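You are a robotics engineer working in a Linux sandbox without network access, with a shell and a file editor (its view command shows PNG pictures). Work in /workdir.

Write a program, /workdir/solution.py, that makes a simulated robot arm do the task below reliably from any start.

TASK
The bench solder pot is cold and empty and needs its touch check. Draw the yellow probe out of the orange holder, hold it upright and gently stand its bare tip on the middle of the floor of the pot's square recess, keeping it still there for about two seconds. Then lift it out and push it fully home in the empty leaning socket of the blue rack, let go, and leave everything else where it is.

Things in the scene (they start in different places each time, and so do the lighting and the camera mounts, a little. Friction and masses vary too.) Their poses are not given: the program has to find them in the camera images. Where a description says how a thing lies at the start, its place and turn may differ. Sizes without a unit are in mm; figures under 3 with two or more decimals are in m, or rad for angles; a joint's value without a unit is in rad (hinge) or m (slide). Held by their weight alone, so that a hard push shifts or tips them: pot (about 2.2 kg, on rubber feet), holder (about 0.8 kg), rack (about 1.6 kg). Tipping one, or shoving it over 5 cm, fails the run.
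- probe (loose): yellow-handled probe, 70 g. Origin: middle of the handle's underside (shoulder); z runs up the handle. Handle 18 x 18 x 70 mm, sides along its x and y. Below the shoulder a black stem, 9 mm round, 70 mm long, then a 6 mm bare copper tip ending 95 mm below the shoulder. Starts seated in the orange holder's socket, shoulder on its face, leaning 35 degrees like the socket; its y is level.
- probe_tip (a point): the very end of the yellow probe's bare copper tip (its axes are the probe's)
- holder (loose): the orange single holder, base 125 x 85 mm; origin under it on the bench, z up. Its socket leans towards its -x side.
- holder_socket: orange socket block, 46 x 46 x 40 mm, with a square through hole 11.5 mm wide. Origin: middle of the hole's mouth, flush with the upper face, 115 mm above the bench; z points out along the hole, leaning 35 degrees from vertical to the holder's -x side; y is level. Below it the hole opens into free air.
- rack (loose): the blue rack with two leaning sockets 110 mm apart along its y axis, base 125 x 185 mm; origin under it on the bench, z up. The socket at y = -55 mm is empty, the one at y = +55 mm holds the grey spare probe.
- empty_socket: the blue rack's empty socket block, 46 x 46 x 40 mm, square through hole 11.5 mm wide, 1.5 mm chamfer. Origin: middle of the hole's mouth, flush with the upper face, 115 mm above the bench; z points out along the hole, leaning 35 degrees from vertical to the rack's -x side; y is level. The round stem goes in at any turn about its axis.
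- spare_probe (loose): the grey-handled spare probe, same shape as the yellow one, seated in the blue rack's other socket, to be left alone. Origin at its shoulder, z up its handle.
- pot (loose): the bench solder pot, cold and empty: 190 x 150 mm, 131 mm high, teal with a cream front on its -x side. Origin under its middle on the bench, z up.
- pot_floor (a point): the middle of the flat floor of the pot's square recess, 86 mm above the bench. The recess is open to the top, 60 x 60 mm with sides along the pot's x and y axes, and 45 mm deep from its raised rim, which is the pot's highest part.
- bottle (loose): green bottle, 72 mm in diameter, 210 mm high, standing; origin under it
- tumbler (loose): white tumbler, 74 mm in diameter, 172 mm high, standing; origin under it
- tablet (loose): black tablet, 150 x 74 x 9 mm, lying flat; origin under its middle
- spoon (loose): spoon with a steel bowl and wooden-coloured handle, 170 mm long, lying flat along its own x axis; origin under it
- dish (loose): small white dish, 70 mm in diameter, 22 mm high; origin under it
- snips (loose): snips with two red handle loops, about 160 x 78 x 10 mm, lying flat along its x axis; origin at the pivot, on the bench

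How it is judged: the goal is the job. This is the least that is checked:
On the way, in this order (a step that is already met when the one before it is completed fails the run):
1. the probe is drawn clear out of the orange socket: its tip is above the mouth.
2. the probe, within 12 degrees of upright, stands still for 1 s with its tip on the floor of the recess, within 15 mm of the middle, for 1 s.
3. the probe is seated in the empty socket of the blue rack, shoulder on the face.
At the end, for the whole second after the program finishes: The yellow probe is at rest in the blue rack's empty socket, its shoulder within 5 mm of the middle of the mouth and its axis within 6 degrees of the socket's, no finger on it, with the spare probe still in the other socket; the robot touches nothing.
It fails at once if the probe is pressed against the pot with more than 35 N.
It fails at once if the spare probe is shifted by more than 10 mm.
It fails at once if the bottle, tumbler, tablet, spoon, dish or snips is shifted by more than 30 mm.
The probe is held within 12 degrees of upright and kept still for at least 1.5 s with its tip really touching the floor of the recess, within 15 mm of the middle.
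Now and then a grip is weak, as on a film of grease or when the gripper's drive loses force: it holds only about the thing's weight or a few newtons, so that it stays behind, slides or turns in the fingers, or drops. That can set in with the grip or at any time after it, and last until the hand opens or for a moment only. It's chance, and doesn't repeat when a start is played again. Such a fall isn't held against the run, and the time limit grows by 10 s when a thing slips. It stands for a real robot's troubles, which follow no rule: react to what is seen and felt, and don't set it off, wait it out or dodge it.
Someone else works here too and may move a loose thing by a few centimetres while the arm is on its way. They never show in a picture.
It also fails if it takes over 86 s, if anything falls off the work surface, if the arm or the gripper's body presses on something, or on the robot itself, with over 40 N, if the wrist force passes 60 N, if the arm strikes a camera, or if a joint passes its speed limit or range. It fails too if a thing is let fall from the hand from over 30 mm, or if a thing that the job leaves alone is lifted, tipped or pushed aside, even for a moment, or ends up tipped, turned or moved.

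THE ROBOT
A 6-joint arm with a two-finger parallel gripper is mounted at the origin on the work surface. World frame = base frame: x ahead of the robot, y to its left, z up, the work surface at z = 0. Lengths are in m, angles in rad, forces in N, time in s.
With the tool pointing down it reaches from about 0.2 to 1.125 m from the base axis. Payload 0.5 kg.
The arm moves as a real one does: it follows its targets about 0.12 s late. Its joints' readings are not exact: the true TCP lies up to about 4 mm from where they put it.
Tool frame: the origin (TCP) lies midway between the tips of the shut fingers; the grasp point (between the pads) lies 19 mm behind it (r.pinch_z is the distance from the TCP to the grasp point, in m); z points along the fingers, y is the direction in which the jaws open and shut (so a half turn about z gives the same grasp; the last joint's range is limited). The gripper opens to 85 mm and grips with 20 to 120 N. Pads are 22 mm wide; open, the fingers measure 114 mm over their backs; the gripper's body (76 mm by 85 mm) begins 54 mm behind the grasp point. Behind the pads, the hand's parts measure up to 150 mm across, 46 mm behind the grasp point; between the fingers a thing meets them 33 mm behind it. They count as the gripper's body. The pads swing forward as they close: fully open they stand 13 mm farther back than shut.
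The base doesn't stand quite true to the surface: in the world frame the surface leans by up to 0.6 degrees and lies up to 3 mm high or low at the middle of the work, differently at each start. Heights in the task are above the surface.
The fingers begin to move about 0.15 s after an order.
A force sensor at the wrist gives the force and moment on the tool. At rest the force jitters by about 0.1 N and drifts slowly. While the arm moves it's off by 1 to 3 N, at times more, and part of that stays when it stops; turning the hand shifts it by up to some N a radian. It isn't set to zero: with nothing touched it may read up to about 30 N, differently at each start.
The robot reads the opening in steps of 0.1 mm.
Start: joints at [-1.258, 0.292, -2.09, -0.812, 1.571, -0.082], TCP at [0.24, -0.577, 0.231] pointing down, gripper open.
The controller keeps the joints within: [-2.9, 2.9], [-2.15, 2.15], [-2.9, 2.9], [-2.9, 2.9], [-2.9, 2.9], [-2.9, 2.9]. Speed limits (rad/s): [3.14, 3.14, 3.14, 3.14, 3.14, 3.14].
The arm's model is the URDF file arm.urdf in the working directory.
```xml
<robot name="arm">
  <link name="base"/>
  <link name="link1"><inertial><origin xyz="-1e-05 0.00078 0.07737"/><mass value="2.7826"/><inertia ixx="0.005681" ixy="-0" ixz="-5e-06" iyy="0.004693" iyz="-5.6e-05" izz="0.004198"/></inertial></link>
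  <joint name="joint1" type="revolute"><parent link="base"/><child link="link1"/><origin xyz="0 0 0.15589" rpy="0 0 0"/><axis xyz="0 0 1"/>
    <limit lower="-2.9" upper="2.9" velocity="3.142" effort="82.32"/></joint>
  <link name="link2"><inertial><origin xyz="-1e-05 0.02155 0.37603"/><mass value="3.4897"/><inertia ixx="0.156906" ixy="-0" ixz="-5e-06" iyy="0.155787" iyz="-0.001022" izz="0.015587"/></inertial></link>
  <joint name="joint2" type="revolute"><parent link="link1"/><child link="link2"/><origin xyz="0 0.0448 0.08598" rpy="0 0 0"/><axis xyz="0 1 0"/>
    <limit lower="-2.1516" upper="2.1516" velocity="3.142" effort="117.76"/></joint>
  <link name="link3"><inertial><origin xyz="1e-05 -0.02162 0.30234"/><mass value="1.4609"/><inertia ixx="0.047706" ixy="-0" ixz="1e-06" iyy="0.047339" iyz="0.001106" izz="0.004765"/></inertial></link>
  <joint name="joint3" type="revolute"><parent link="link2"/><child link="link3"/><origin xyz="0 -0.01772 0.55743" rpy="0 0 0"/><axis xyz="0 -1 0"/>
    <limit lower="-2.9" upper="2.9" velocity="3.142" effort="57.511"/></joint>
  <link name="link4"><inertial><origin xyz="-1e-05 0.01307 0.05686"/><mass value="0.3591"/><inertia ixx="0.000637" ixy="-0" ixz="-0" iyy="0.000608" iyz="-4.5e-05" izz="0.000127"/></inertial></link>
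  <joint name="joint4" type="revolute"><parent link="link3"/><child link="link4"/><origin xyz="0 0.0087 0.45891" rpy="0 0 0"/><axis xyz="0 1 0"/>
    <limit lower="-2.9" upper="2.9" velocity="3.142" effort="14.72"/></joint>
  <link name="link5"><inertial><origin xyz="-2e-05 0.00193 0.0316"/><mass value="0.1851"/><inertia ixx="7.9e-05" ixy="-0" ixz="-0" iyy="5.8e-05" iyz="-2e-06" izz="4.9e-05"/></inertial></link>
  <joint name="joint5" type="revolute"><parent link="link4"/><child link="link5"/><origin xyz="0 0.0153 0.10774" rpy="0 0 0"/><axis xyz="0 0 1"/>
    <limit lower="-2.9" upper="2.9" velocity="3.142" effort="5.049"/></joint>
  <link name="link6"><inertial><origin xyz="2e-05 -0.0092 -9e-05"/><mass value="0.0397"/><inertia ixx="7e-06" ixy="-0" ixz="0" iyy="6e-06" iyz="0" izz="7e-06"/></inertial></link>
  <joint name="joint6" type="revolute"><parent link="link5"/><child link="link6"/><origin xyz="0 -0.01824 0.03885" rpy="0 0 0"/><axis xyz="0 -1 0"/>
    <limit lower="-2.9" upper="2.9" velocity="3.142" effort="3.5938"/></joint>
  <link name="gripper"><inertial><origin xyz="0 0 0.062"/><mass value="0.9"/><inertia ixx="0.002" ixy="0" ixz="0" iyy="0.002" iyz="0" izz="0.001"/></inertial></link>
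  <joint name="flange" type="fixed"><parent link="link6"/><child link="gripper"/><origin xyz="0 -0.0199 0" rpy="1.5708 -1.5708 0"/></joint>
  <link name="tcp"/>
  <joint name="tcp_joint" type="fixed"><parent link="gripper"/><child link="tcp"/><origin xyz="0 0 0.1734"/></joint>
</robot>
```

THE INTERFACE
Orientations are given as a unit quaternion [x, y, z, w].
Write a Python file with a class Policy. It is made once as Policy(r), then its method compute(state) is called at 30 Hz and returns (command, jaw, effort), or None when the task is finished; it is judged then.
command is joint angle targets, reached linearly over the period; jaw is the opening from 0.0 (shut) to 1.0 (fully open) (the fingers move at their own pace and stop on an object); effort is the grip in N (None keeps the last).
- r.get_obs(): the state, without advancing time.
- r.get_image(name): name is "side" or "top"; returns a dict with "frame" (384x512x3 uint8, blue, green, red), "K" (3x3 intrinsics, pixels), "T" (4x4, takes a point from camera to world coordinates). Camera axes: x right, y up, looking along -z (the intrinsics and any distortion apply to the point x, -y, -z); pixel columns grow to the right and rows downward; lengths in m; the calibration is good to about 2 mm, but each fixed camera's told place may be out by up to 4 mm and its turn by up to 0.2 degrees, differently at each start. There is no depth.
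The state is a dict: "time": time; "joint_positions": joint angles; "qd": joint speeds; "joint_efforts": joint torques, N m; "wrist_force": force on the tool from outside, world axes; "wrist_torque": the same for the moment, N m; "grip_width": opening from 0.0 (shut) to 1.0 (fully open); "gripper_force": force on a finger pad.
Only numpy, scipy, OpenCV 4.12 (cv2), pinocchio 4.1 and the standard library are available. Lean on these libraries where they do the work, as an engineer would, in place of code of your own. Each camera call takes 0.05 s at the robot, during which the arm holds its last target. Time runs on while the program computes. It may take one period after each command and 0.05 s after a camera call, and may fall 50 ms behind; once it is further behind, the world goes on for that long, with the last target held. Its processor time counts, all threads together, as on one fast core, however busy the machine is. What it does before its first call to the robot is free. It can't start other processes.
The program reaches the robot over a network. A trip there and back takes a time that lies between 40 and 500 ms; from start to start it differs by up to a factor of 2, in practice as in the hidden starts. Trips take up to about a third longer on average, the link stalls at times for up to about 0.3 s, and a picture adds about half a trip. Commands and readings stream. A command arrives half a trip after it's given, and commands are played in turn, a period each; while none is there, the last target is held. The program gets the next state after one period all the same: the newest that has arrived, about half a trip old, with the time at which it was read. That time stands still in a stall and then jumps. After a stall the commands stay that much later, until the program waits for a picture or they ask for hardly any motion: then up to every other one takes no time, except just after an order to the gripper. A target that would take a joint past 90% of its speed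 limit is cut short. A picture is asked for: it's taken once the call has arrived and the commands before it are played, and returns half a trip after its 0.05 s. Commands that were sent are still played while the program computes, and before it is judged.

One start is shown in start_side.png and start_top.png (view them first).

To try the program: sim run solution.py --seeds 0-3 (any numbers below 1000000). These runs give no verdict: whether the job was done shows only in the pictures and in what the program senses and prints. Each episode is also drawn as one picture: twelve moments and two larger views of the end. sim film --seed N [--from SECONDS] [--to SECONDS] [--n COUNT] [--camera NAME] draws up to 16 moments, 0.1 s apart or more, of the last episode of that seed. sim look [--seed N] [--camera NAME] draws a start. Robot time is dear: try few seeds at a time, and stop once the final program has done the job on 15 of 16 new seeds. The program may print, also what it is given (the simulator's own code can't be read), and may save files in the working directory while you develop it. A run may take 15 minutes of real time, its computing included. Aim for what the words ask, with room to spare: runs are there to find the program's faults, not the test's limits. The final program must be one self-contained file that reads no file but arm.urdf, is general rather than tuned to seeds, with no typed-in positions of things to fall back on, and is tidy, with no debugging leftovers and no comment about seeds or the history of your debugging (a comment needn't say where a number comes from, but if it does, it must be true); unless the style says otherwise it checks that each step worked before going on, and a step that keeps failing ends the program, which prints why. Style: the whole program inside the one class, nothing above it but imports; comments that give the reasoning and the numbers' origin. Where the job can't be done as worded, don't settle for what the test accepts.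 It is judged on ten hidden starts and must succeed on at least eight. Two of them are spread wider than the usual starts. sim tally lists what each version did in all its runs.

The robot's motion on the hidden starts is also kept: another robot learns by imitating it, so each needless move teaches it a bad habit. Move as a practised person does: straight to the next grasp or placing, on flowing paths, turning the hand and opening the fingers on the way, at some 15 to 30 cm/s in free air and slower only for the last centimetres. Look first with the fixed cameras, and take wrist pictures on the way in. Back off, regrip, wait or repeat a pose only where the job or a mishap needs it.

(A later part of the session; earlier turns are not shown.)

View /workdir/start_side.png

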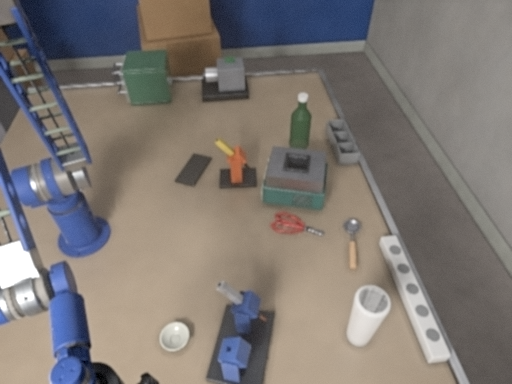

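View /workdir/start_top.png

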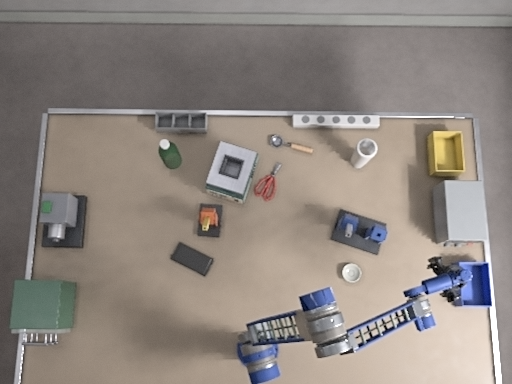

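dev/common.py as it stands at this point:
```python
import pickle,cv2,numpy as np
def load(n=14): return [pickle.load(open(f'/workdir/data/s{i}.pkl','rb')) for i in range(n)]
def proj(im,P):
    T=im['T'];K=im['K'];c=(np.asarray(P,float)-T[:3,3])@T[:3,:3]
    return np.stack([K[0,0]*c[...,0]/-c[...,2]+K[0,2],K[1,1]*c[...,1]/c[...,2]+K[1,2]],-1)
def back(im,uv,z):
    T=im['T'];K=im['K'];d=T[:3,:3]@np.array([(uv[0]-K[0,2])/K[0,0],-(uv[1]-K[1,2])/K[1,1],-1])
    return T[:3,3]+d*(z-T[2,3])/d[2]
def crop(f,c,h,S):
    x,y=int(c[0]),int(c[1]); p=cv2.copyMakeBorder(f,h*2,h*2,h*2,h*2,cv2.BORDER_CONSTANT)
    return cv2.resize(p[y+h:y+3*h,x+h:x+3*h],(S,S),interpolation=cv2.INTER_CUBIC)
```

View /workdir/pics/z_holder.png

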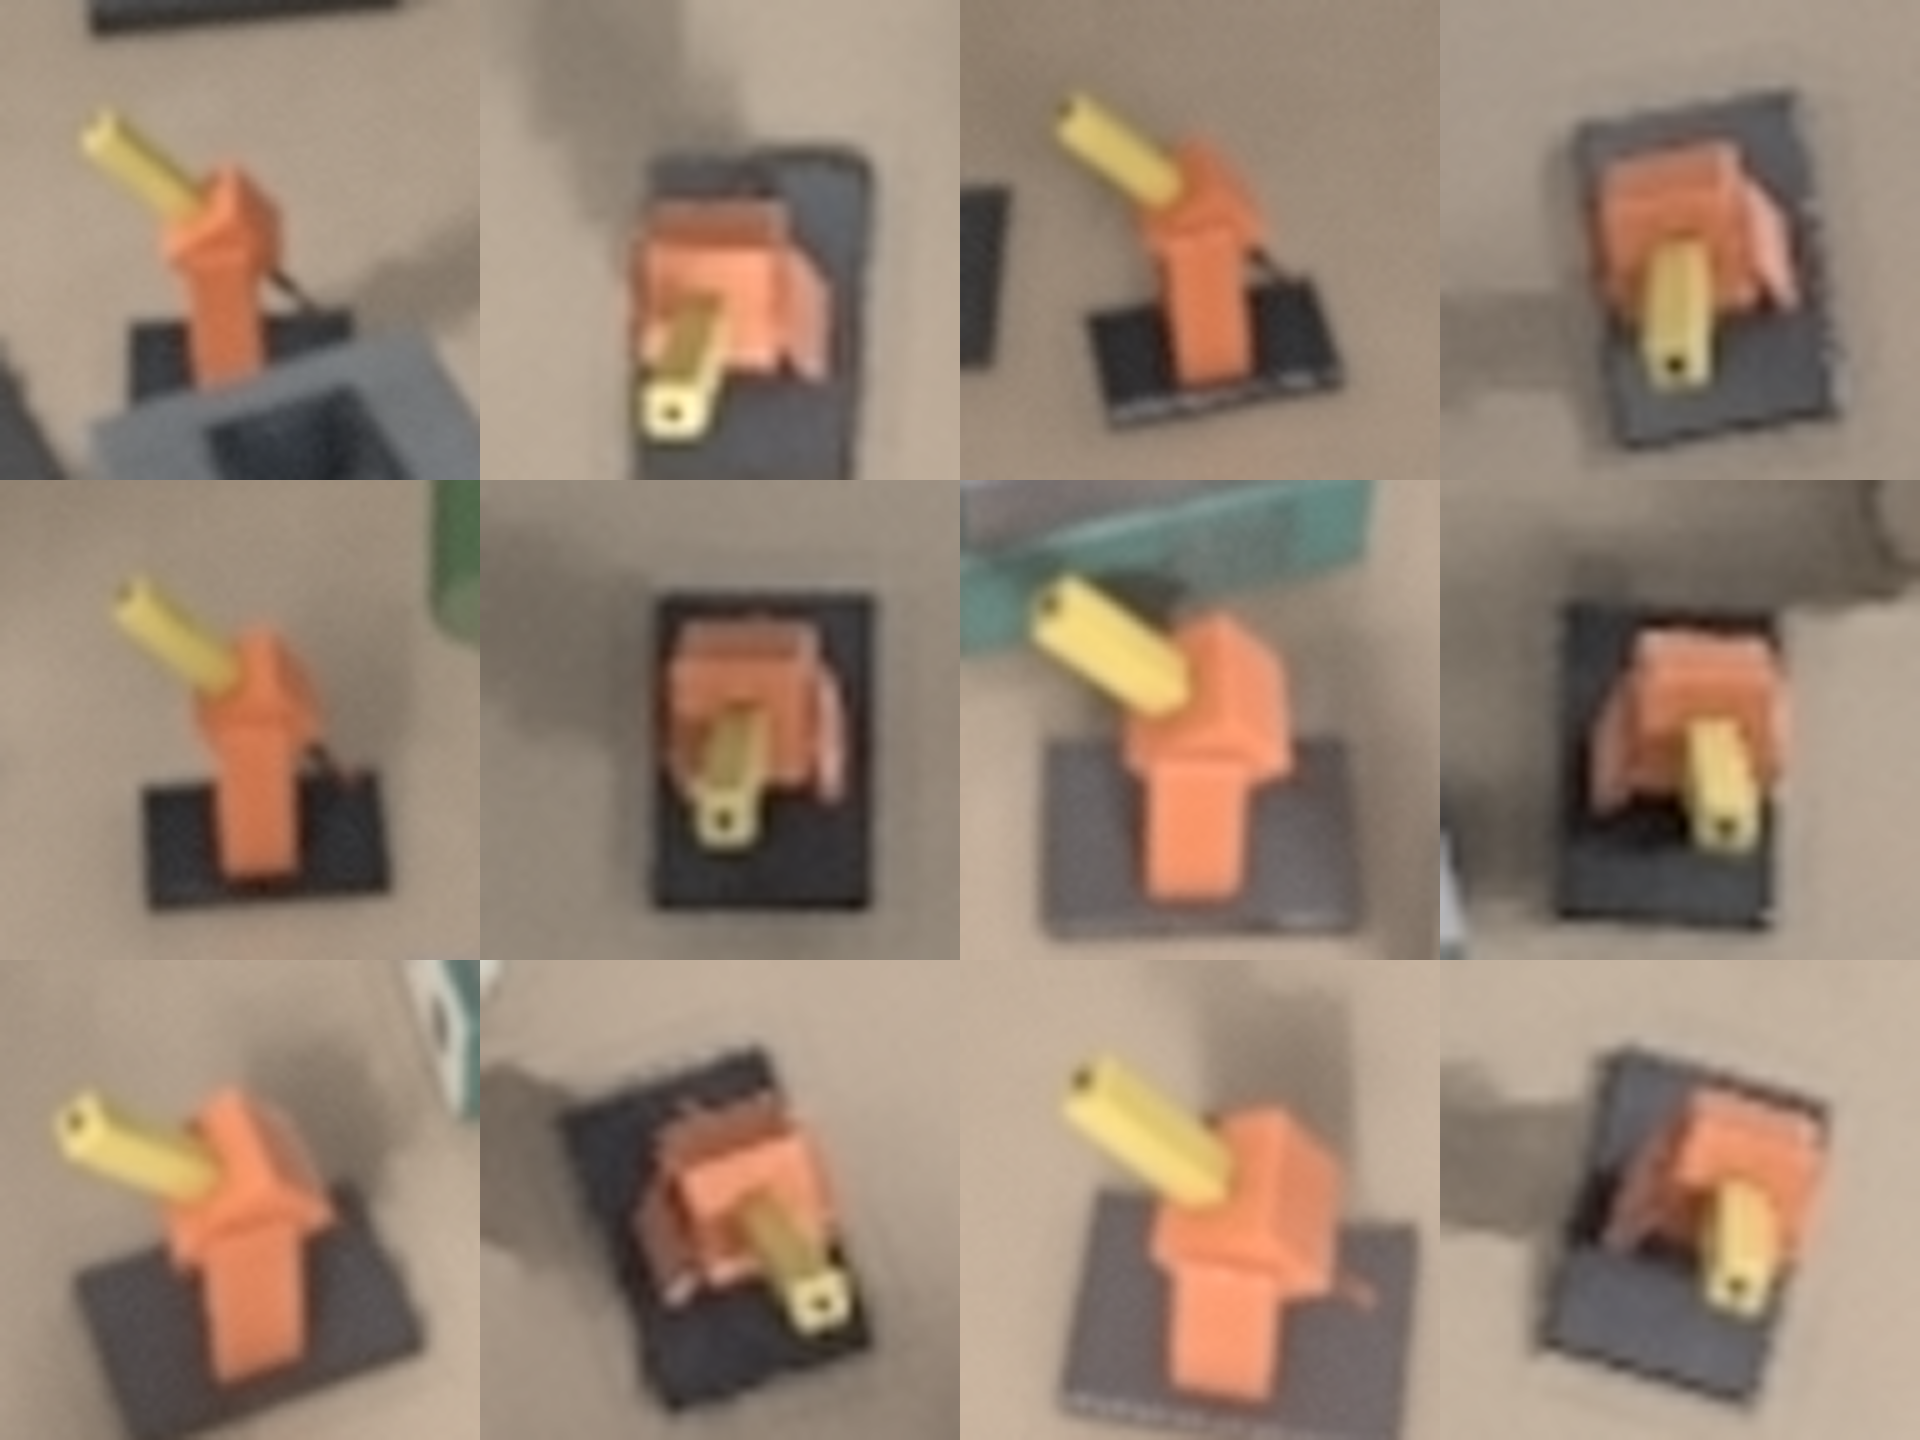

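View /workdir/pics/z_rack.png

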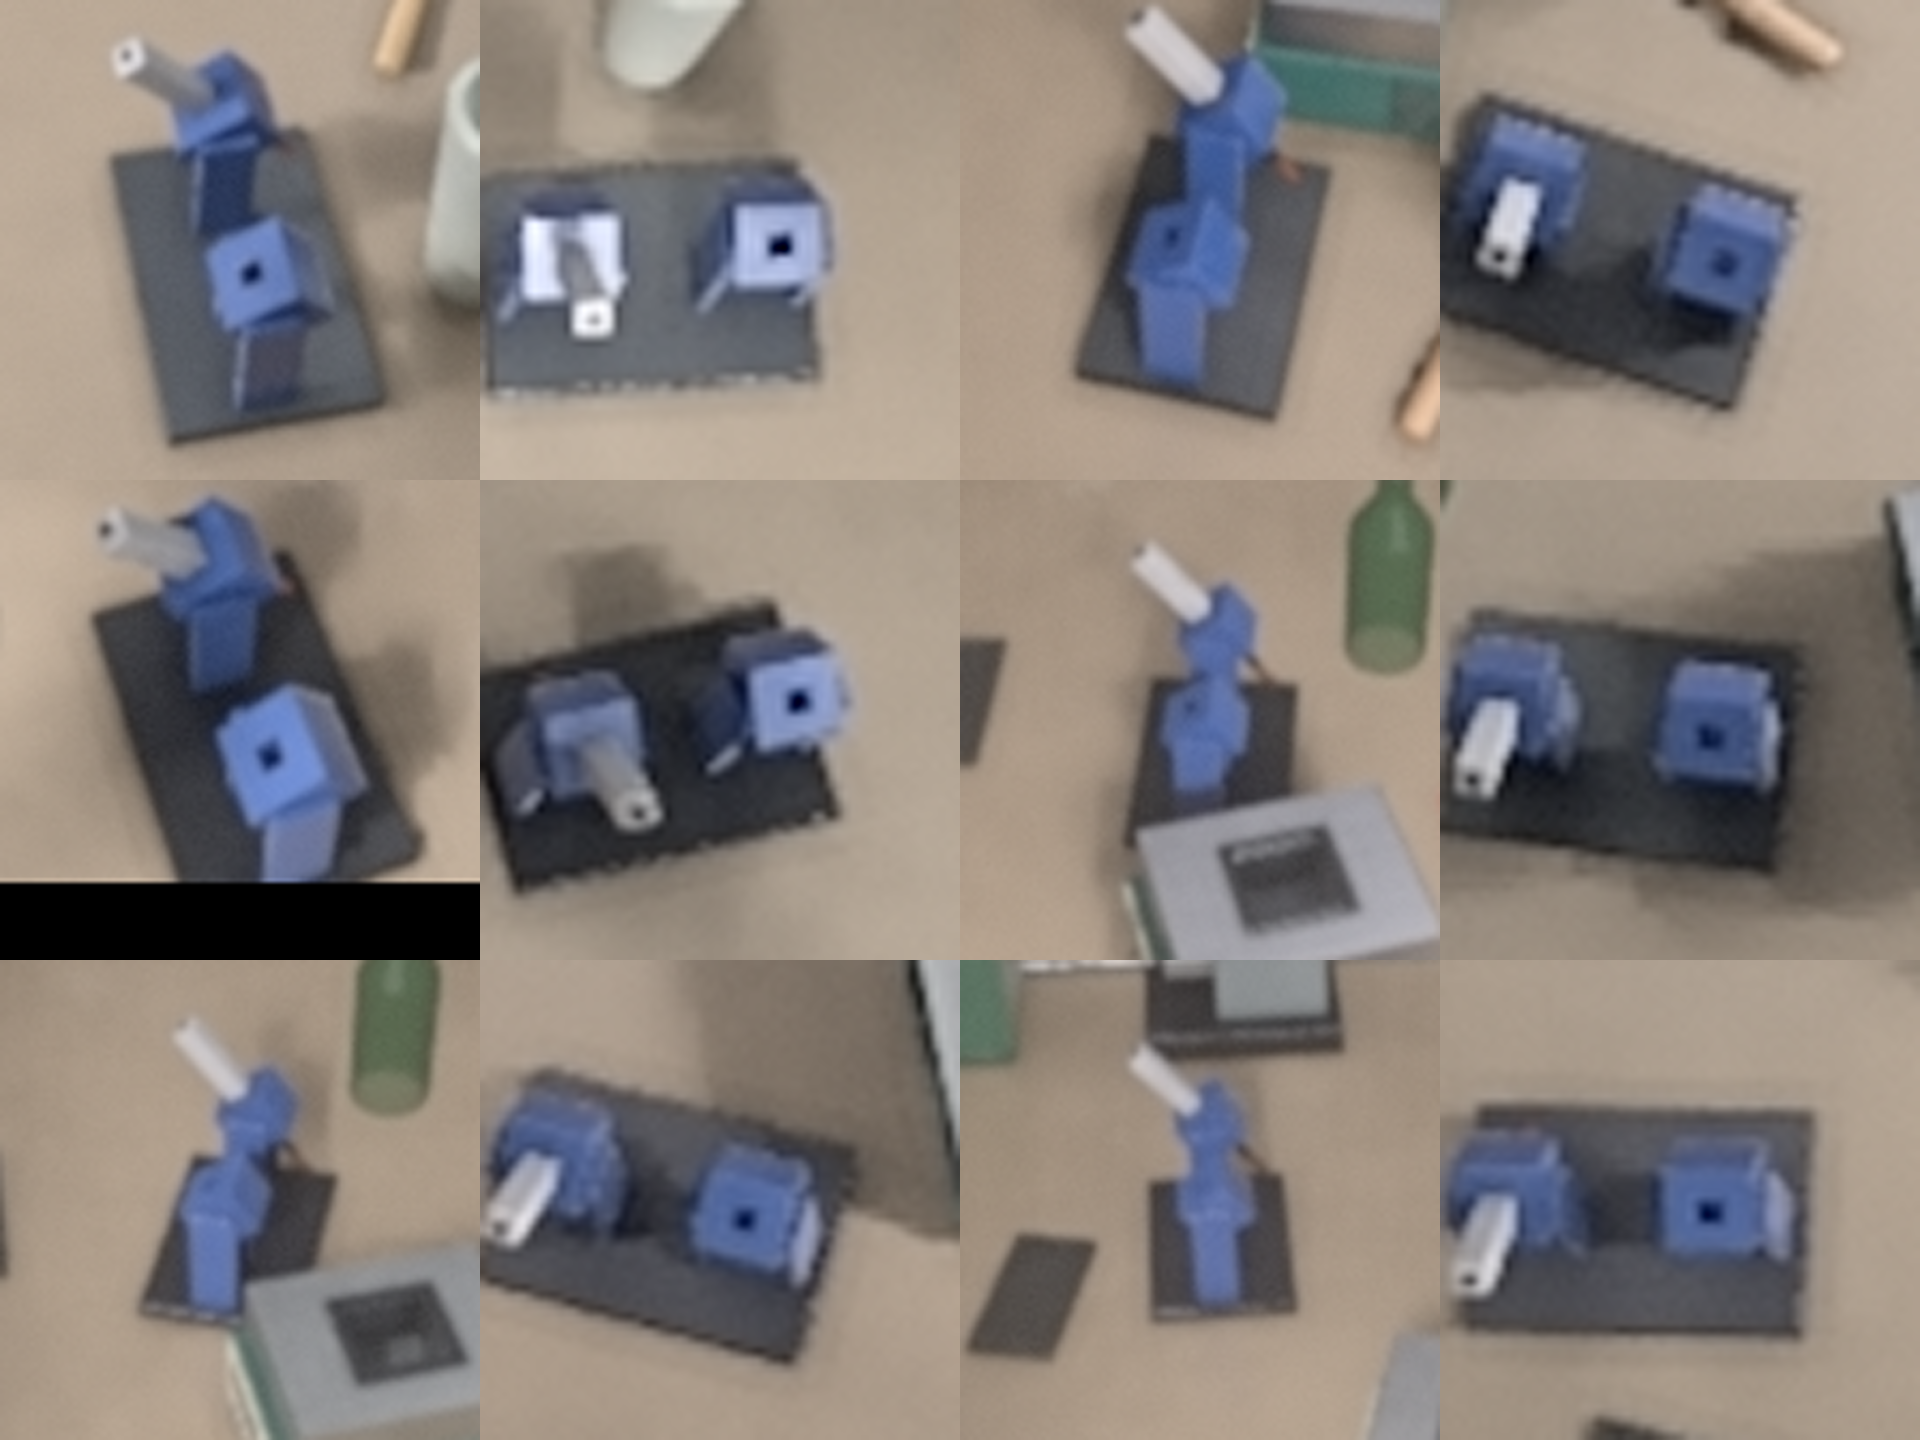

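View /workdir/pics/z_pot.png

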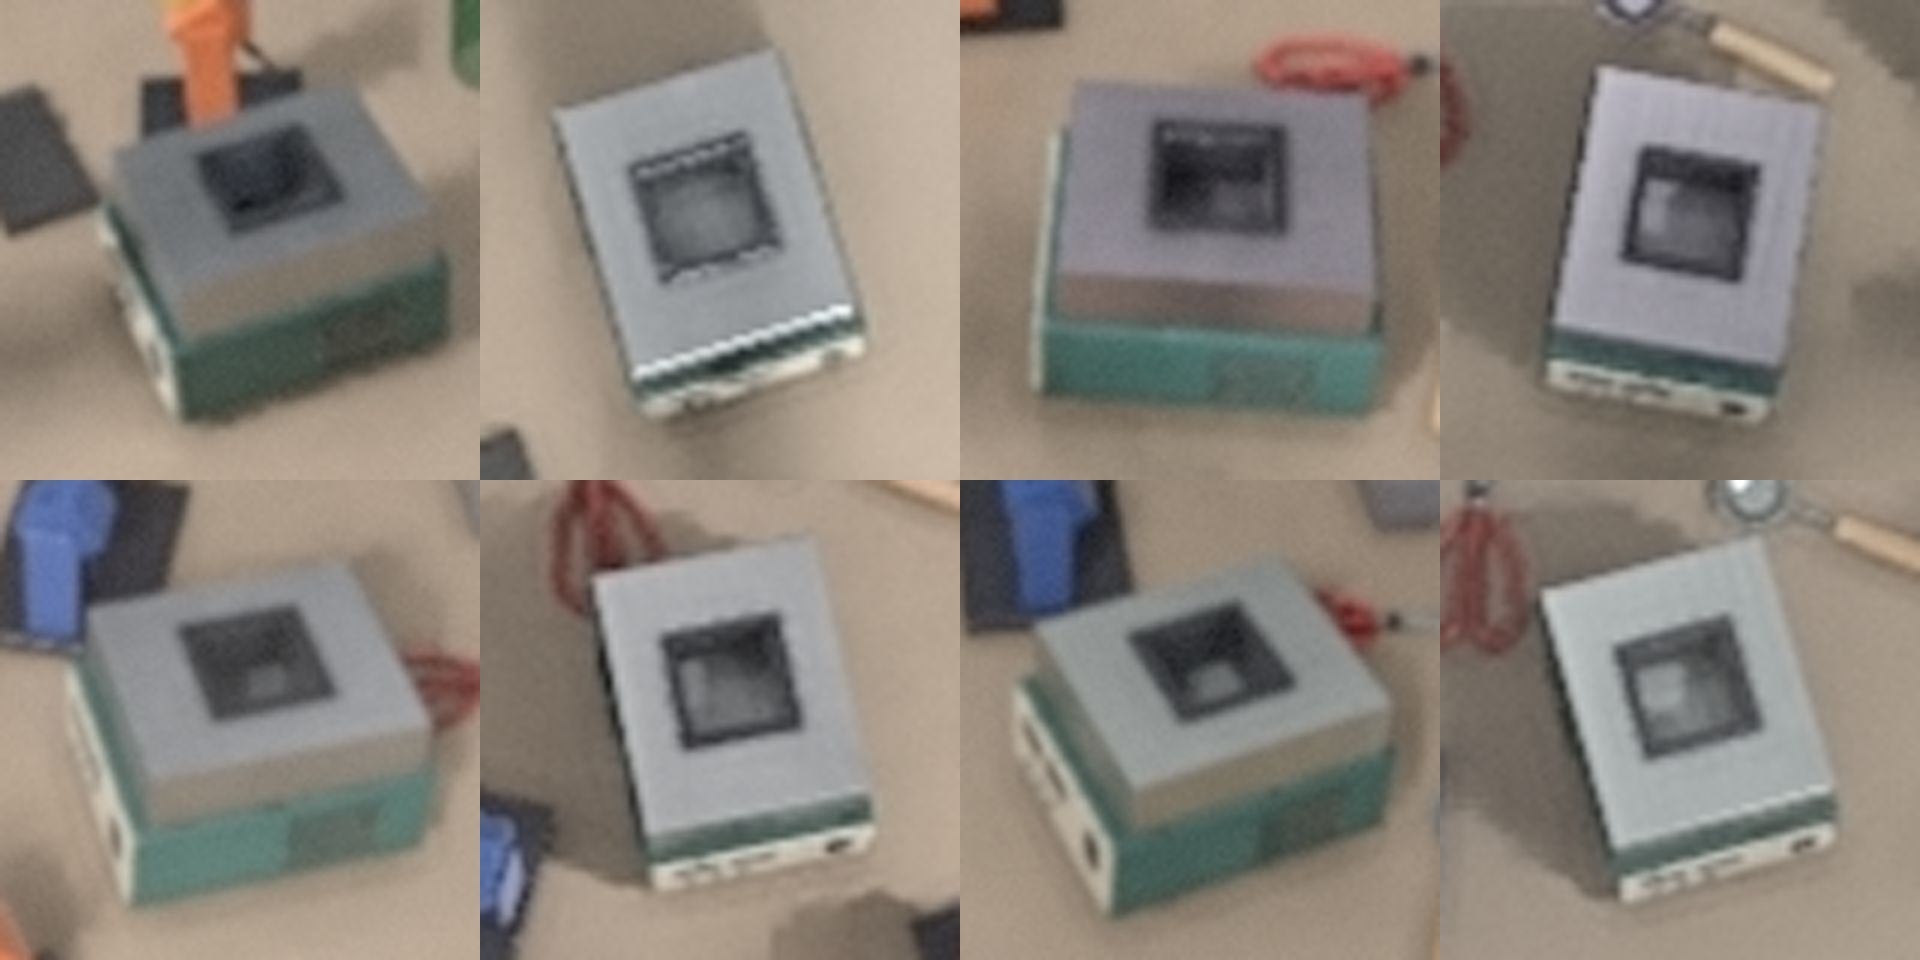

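```bash
cd /workdir; cat > dev/vis.py <<'E'
import cv2, numpy as np
from scipy.spatial.transform import Rotation as Rot
cv2.setNumThreads(1)
class V:
    SS=4
    LEAN=np.radians(35)
    @staticmethod
    def pose(p=(0,0,0), rv=(0,0,0)):
        T=np.eye(4); T[:3,:3]=cv2.Rodrigues(np.array(rv,float))[0]; T[:3,3]=p; return T
    @staticmethod
    def apply(T,P): return P@T[:3,:3].T+T[:3,3]
    @staticmethod
    def project(im,P):
        c=(P-im['T'][:3,3])@im['T'][:3,:3]; K=im['K']
        return np.stack([K[0,2]-K[0,0]*c[...,0]/c[...,2],K[1,2]+K[1,1]*c[...,1]/c[...,2]],-1)
    def box(s,name,c,size,anchor=None):
        F=[]
        for k in range(3):
            for sg in (1,-1):
                q=np.roll([[sg,-1,-sg],[sg,1,-sg],[sg,1,sg],[sg,-1,sg]],k,1)*np.array(size)/2+c
                F.append((f'{name}{k}{sg}',np.vstack([q,c if anchor is None else anchor])/1000))
        return F
    def rod(s,name,z0,z1,d):
        F=[]
        for a in np.arange(8)*np.pi/4:
            x,y=d/2*np.cos(a),d/2*np.sin(a)
            F.append((name,np.array([[x,y,z0],[x,y,z1],[-x,-y,z1],[-x,-y,z0],[0,0,(z0+z1)/2]])/1000))
        return F
    def put(s,T,F): return [(n,s.apply(T,q)) for n,q in F]
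    def model(s,F):
        names,lab=np.unique([n for n,q in F],return_inverse=True)
        return dict(quads=np.array([q for n,q in F]),label=lab+1,names=names)
    def paint(s,canvas,uv,origin,colours):
        pts=np.round(((uv-origin+.5)*s.SS-.5)*16).astype(np.int32)
        for q,c in zip(pts,colours): cv2.fillConvexPoly(canvas,q,c,cv2.LINE_8,4)
        return canvas
    def linearise(s,im,quads,label,moved,blur,scale=25.,show=None):
        """quads: world; moved: list of (plus,minus) uv arrays"""
        uv=quads[0]; anchor=quads[1]
        e1,e2=uv[:,2]-uv[:,0],uv[:,3]-uv[:,1]
        front=np.nonzero(e1[:,0]*e2[:,1]-e1[:,1]*e2[:,0]<0)[0]
        order=front[np.argsort(-np.linalg.norm(anchor[front]-im['T'][:3,3],axis=1),kind='stable')]
        lo=np.maximum(np.floor(uv.min((0,1)))-6,0).astype(int); hi=np.minimum(np.ceil(uv.max((0,1)))+7,(512,384)).astype(int)
        w,h=hi-lo
        pic=im['frame'][lo[1]:hi[1],lo[0]:hi[0]].astype(np.float32)
        used,lab=np.unique(label[order],return_inverse=True); n=len(used)+1
        L=s.paint(np.zeros((h*s.SS,w*s.SS),np.uint8),uv[order],lo,(lab+1).tolist())
        cell=(np.arange(h*s.SS)//s.SS*w*n)[:,None]+np.arange(w*s.SS)//s.SS*n
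        cover=np.bincount((cell+L).ravel(),minlength=h*w*n).astype(np.float32).reshape(h,w,n)/s.SS**2
        G=lambda a,b: cv2.GaussianBlur(a,(0,0),b)
        cover=G(cover,blur)
        outside=(cover[...,0]>.985).astype(np.float32)
        back=(G(pic*outside[...,None],1.5)+1e-3*G(pic*outside[...,None],5))/(G(outside,1.5)+1e-3*G(outside,5)+1e-9)[...,None]
        use=cover[...,0]<.995
        A=cover[use][:,1:]; y=(pic-back*cover[...,:1])[use]
        W=np.ones(len(y),np.float32)
        for _ in range(2):
            Aw=A*W[:,None]; N=np.linalg.inv(Aw.T@A+1e-2*np.eye(n-1))
            col=N@(Aw.T@y+1e-2*100); res=y-A@col
            W=(1/(1+(res**2).sum(1)/scale**2)).astype(np.float32)
        big=cv2.resize(np.clip(back,0,255).astype(np.uint8),None,fx=s.SS,fy=s.SS,interpolation=cv2.INTER_NEAREST)
        cols=np.clip(col,0,255)[lab].tolist()
        draw=lambda u: cv2.resize(s.paint(big.copy(),u[order],lo,cols),(w,h),interpolation=cv2.INTER_AREA).astype(np.float32)
        J=np.stack([G(draw(a)-draw(b),blur)[use]/2 for a,b in moved],-1)
        J=J.reshape(len(y),-1); J=(J-A@(N@(Aw.T@J))).reshape(len(y)*3,-1)
        Jw=J*np.repeat(W,3)[:,None]
        if show is not None: show.append((pic,G(draw(uv),blur)))
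        return Jw.T@J,Jw.T@res.ravel(),np.log(1/W).mean()
    def fit(s,ims,build,label,p,step,sigma,iters=8,show=None,p0=None,noise=25.):
        """build(p,k)-> world quads for camera k"""
        p=np.array(p,float); p0=p.copy() if p0 is None else p0; step=np.array(step,float); n=len(p)
        for it in range(iters):
            H=np.diag((step/sigma)**2); g=H@((p0-p)/step); cost=[]
            for k,im in enumerate(ims):
                Q=build(p,k); uv=s.project(im,Q[:,:4])
                moved=[];idx=[]
                for i,d in enumerate(np.diag(step)):
                    du=s.project(im,build(p+d,k)[:,:4])-uv
                    if np.abs(du).max()>1e-6: moved.append((uv+du,uv-du)); idx.append(i)
                h,b,c=s.linearise(im,(uv,Q[:,4]),label,moved,im['blur'],show=show if it==iters-1 else None)
                H[np.ix_(idx,idx)]+=h/noise**2; g[idx]+=b/noise**2; cost.append(c)
            d=np.linalg.solve(H,g); p+=np.clip(d,-3,3)*step
        return p,H,cost,g
    def probe(s,n,dot=6,dh=1):
        return s.box(n+'h',(0,0,35),(18,18,70))+s.box(n+'d',(0,0,70+dh/2),(dot,dot,dh))
    def stand(s,n,y,d,probe):
        mx,t,px,pw,py,pt,ph=d[:7]
        M=s.pose((mx/1000,y/1000,.115),(0,-s.LEAN,0))
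        F=s.box(n+'b',(0,0,-20),(46,46,40))
        if probe:
            F+=s.probe(n)+s.rod(n+'s',-70,-40,8.5)+s.rod(n+'t',-95,-70,5.5)
        else: F+=s.box(n+'o',(0,0,0),(d[7],d[7],.1))[4:5]
        F=s.put(M,F)
        for sg in (-1,1):
            F+=s.box(f'{n}p{sg}',(px,y+sg*py,(t+ph)/2),(pw,pt,ph-t),(mx+11.5,y+sg*py,98.6))
        return F
    def holder(s,d): return s.box('base',(0,0,d[1]/2),(125,85,d[1]),(0,0,-500))+s.stand('a',0,d,True)
    def rack(s,d): return s.box('base',(0,0,d[1]/2),(125,185,d[1]),(0,0,-500))+s.stand('a',55,d,True)+s.stand('b',-55,d,False)
    def pot(s,d):
        bx,bl,bw,z0,z1,gx,gl,gw,z2,rw=d
        return (s.box('body',(bx,0,(z0+z1)/2),(bl,bw,z1-z0),(0,0,-200))+s.box('top',(gx,0,(z1+z2)/2),(gl,gw,z2-z1),(0,0,0))
          +s.box('rim',(0,0,(z2+131)/2),(rw,rw,131-z2),(0,0,100))+s.box('hole',(0,0,131),(60,60,.1))[4:5])
E
cat > dev/coarse.py <<'E'
import sys; sys.path.insert(0,'dev')
from common import *
D=load()
for i,d in enumerate(D):
    for c in ('side','top'):
        pass
# colour statistics
import itertools
rows=[]
for c in ('side','top'):
  ims=[]
  for d in D[:12]:
    h=cv2.cvtColor(cv2.GaussianBlur(d[c+'0']['frame'],(0,0),.5),cv2.COLOR_BGR2HSV).astype(int);H,S,V=h[...,0],h[...,1],h[...,2]
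    o=np.zeros(h.shape,np.uint8)
    o[(S<45)&(V>90)]=(150,150,150)
    o[(V<95)&(S<70)]=(70,0,70)
    o[(H>3)&(H<15)&(S>115)&(V>100)]=(0,120,255)
    o[(H>19)&(H<35)&(S>85)&(V>100)]=(0,255,255)
    o[(H>102)&(H<125)&(S>80)&(V>60)]=(255,0,0)
    o[(H>68)&(H<100)&(S>55)&(V>40)]=(128,160,0)
    ims.append(o)
  cv2.imwrite(f'pics/cls_{c}.png',np.vstack([np.hstack(ims[i:i+3]) for i in range(0,12,3)]))
E
python dev/coarse.py
```

View /workdir/pics/cls_top.png

View /workdir/pics/cls_side.png

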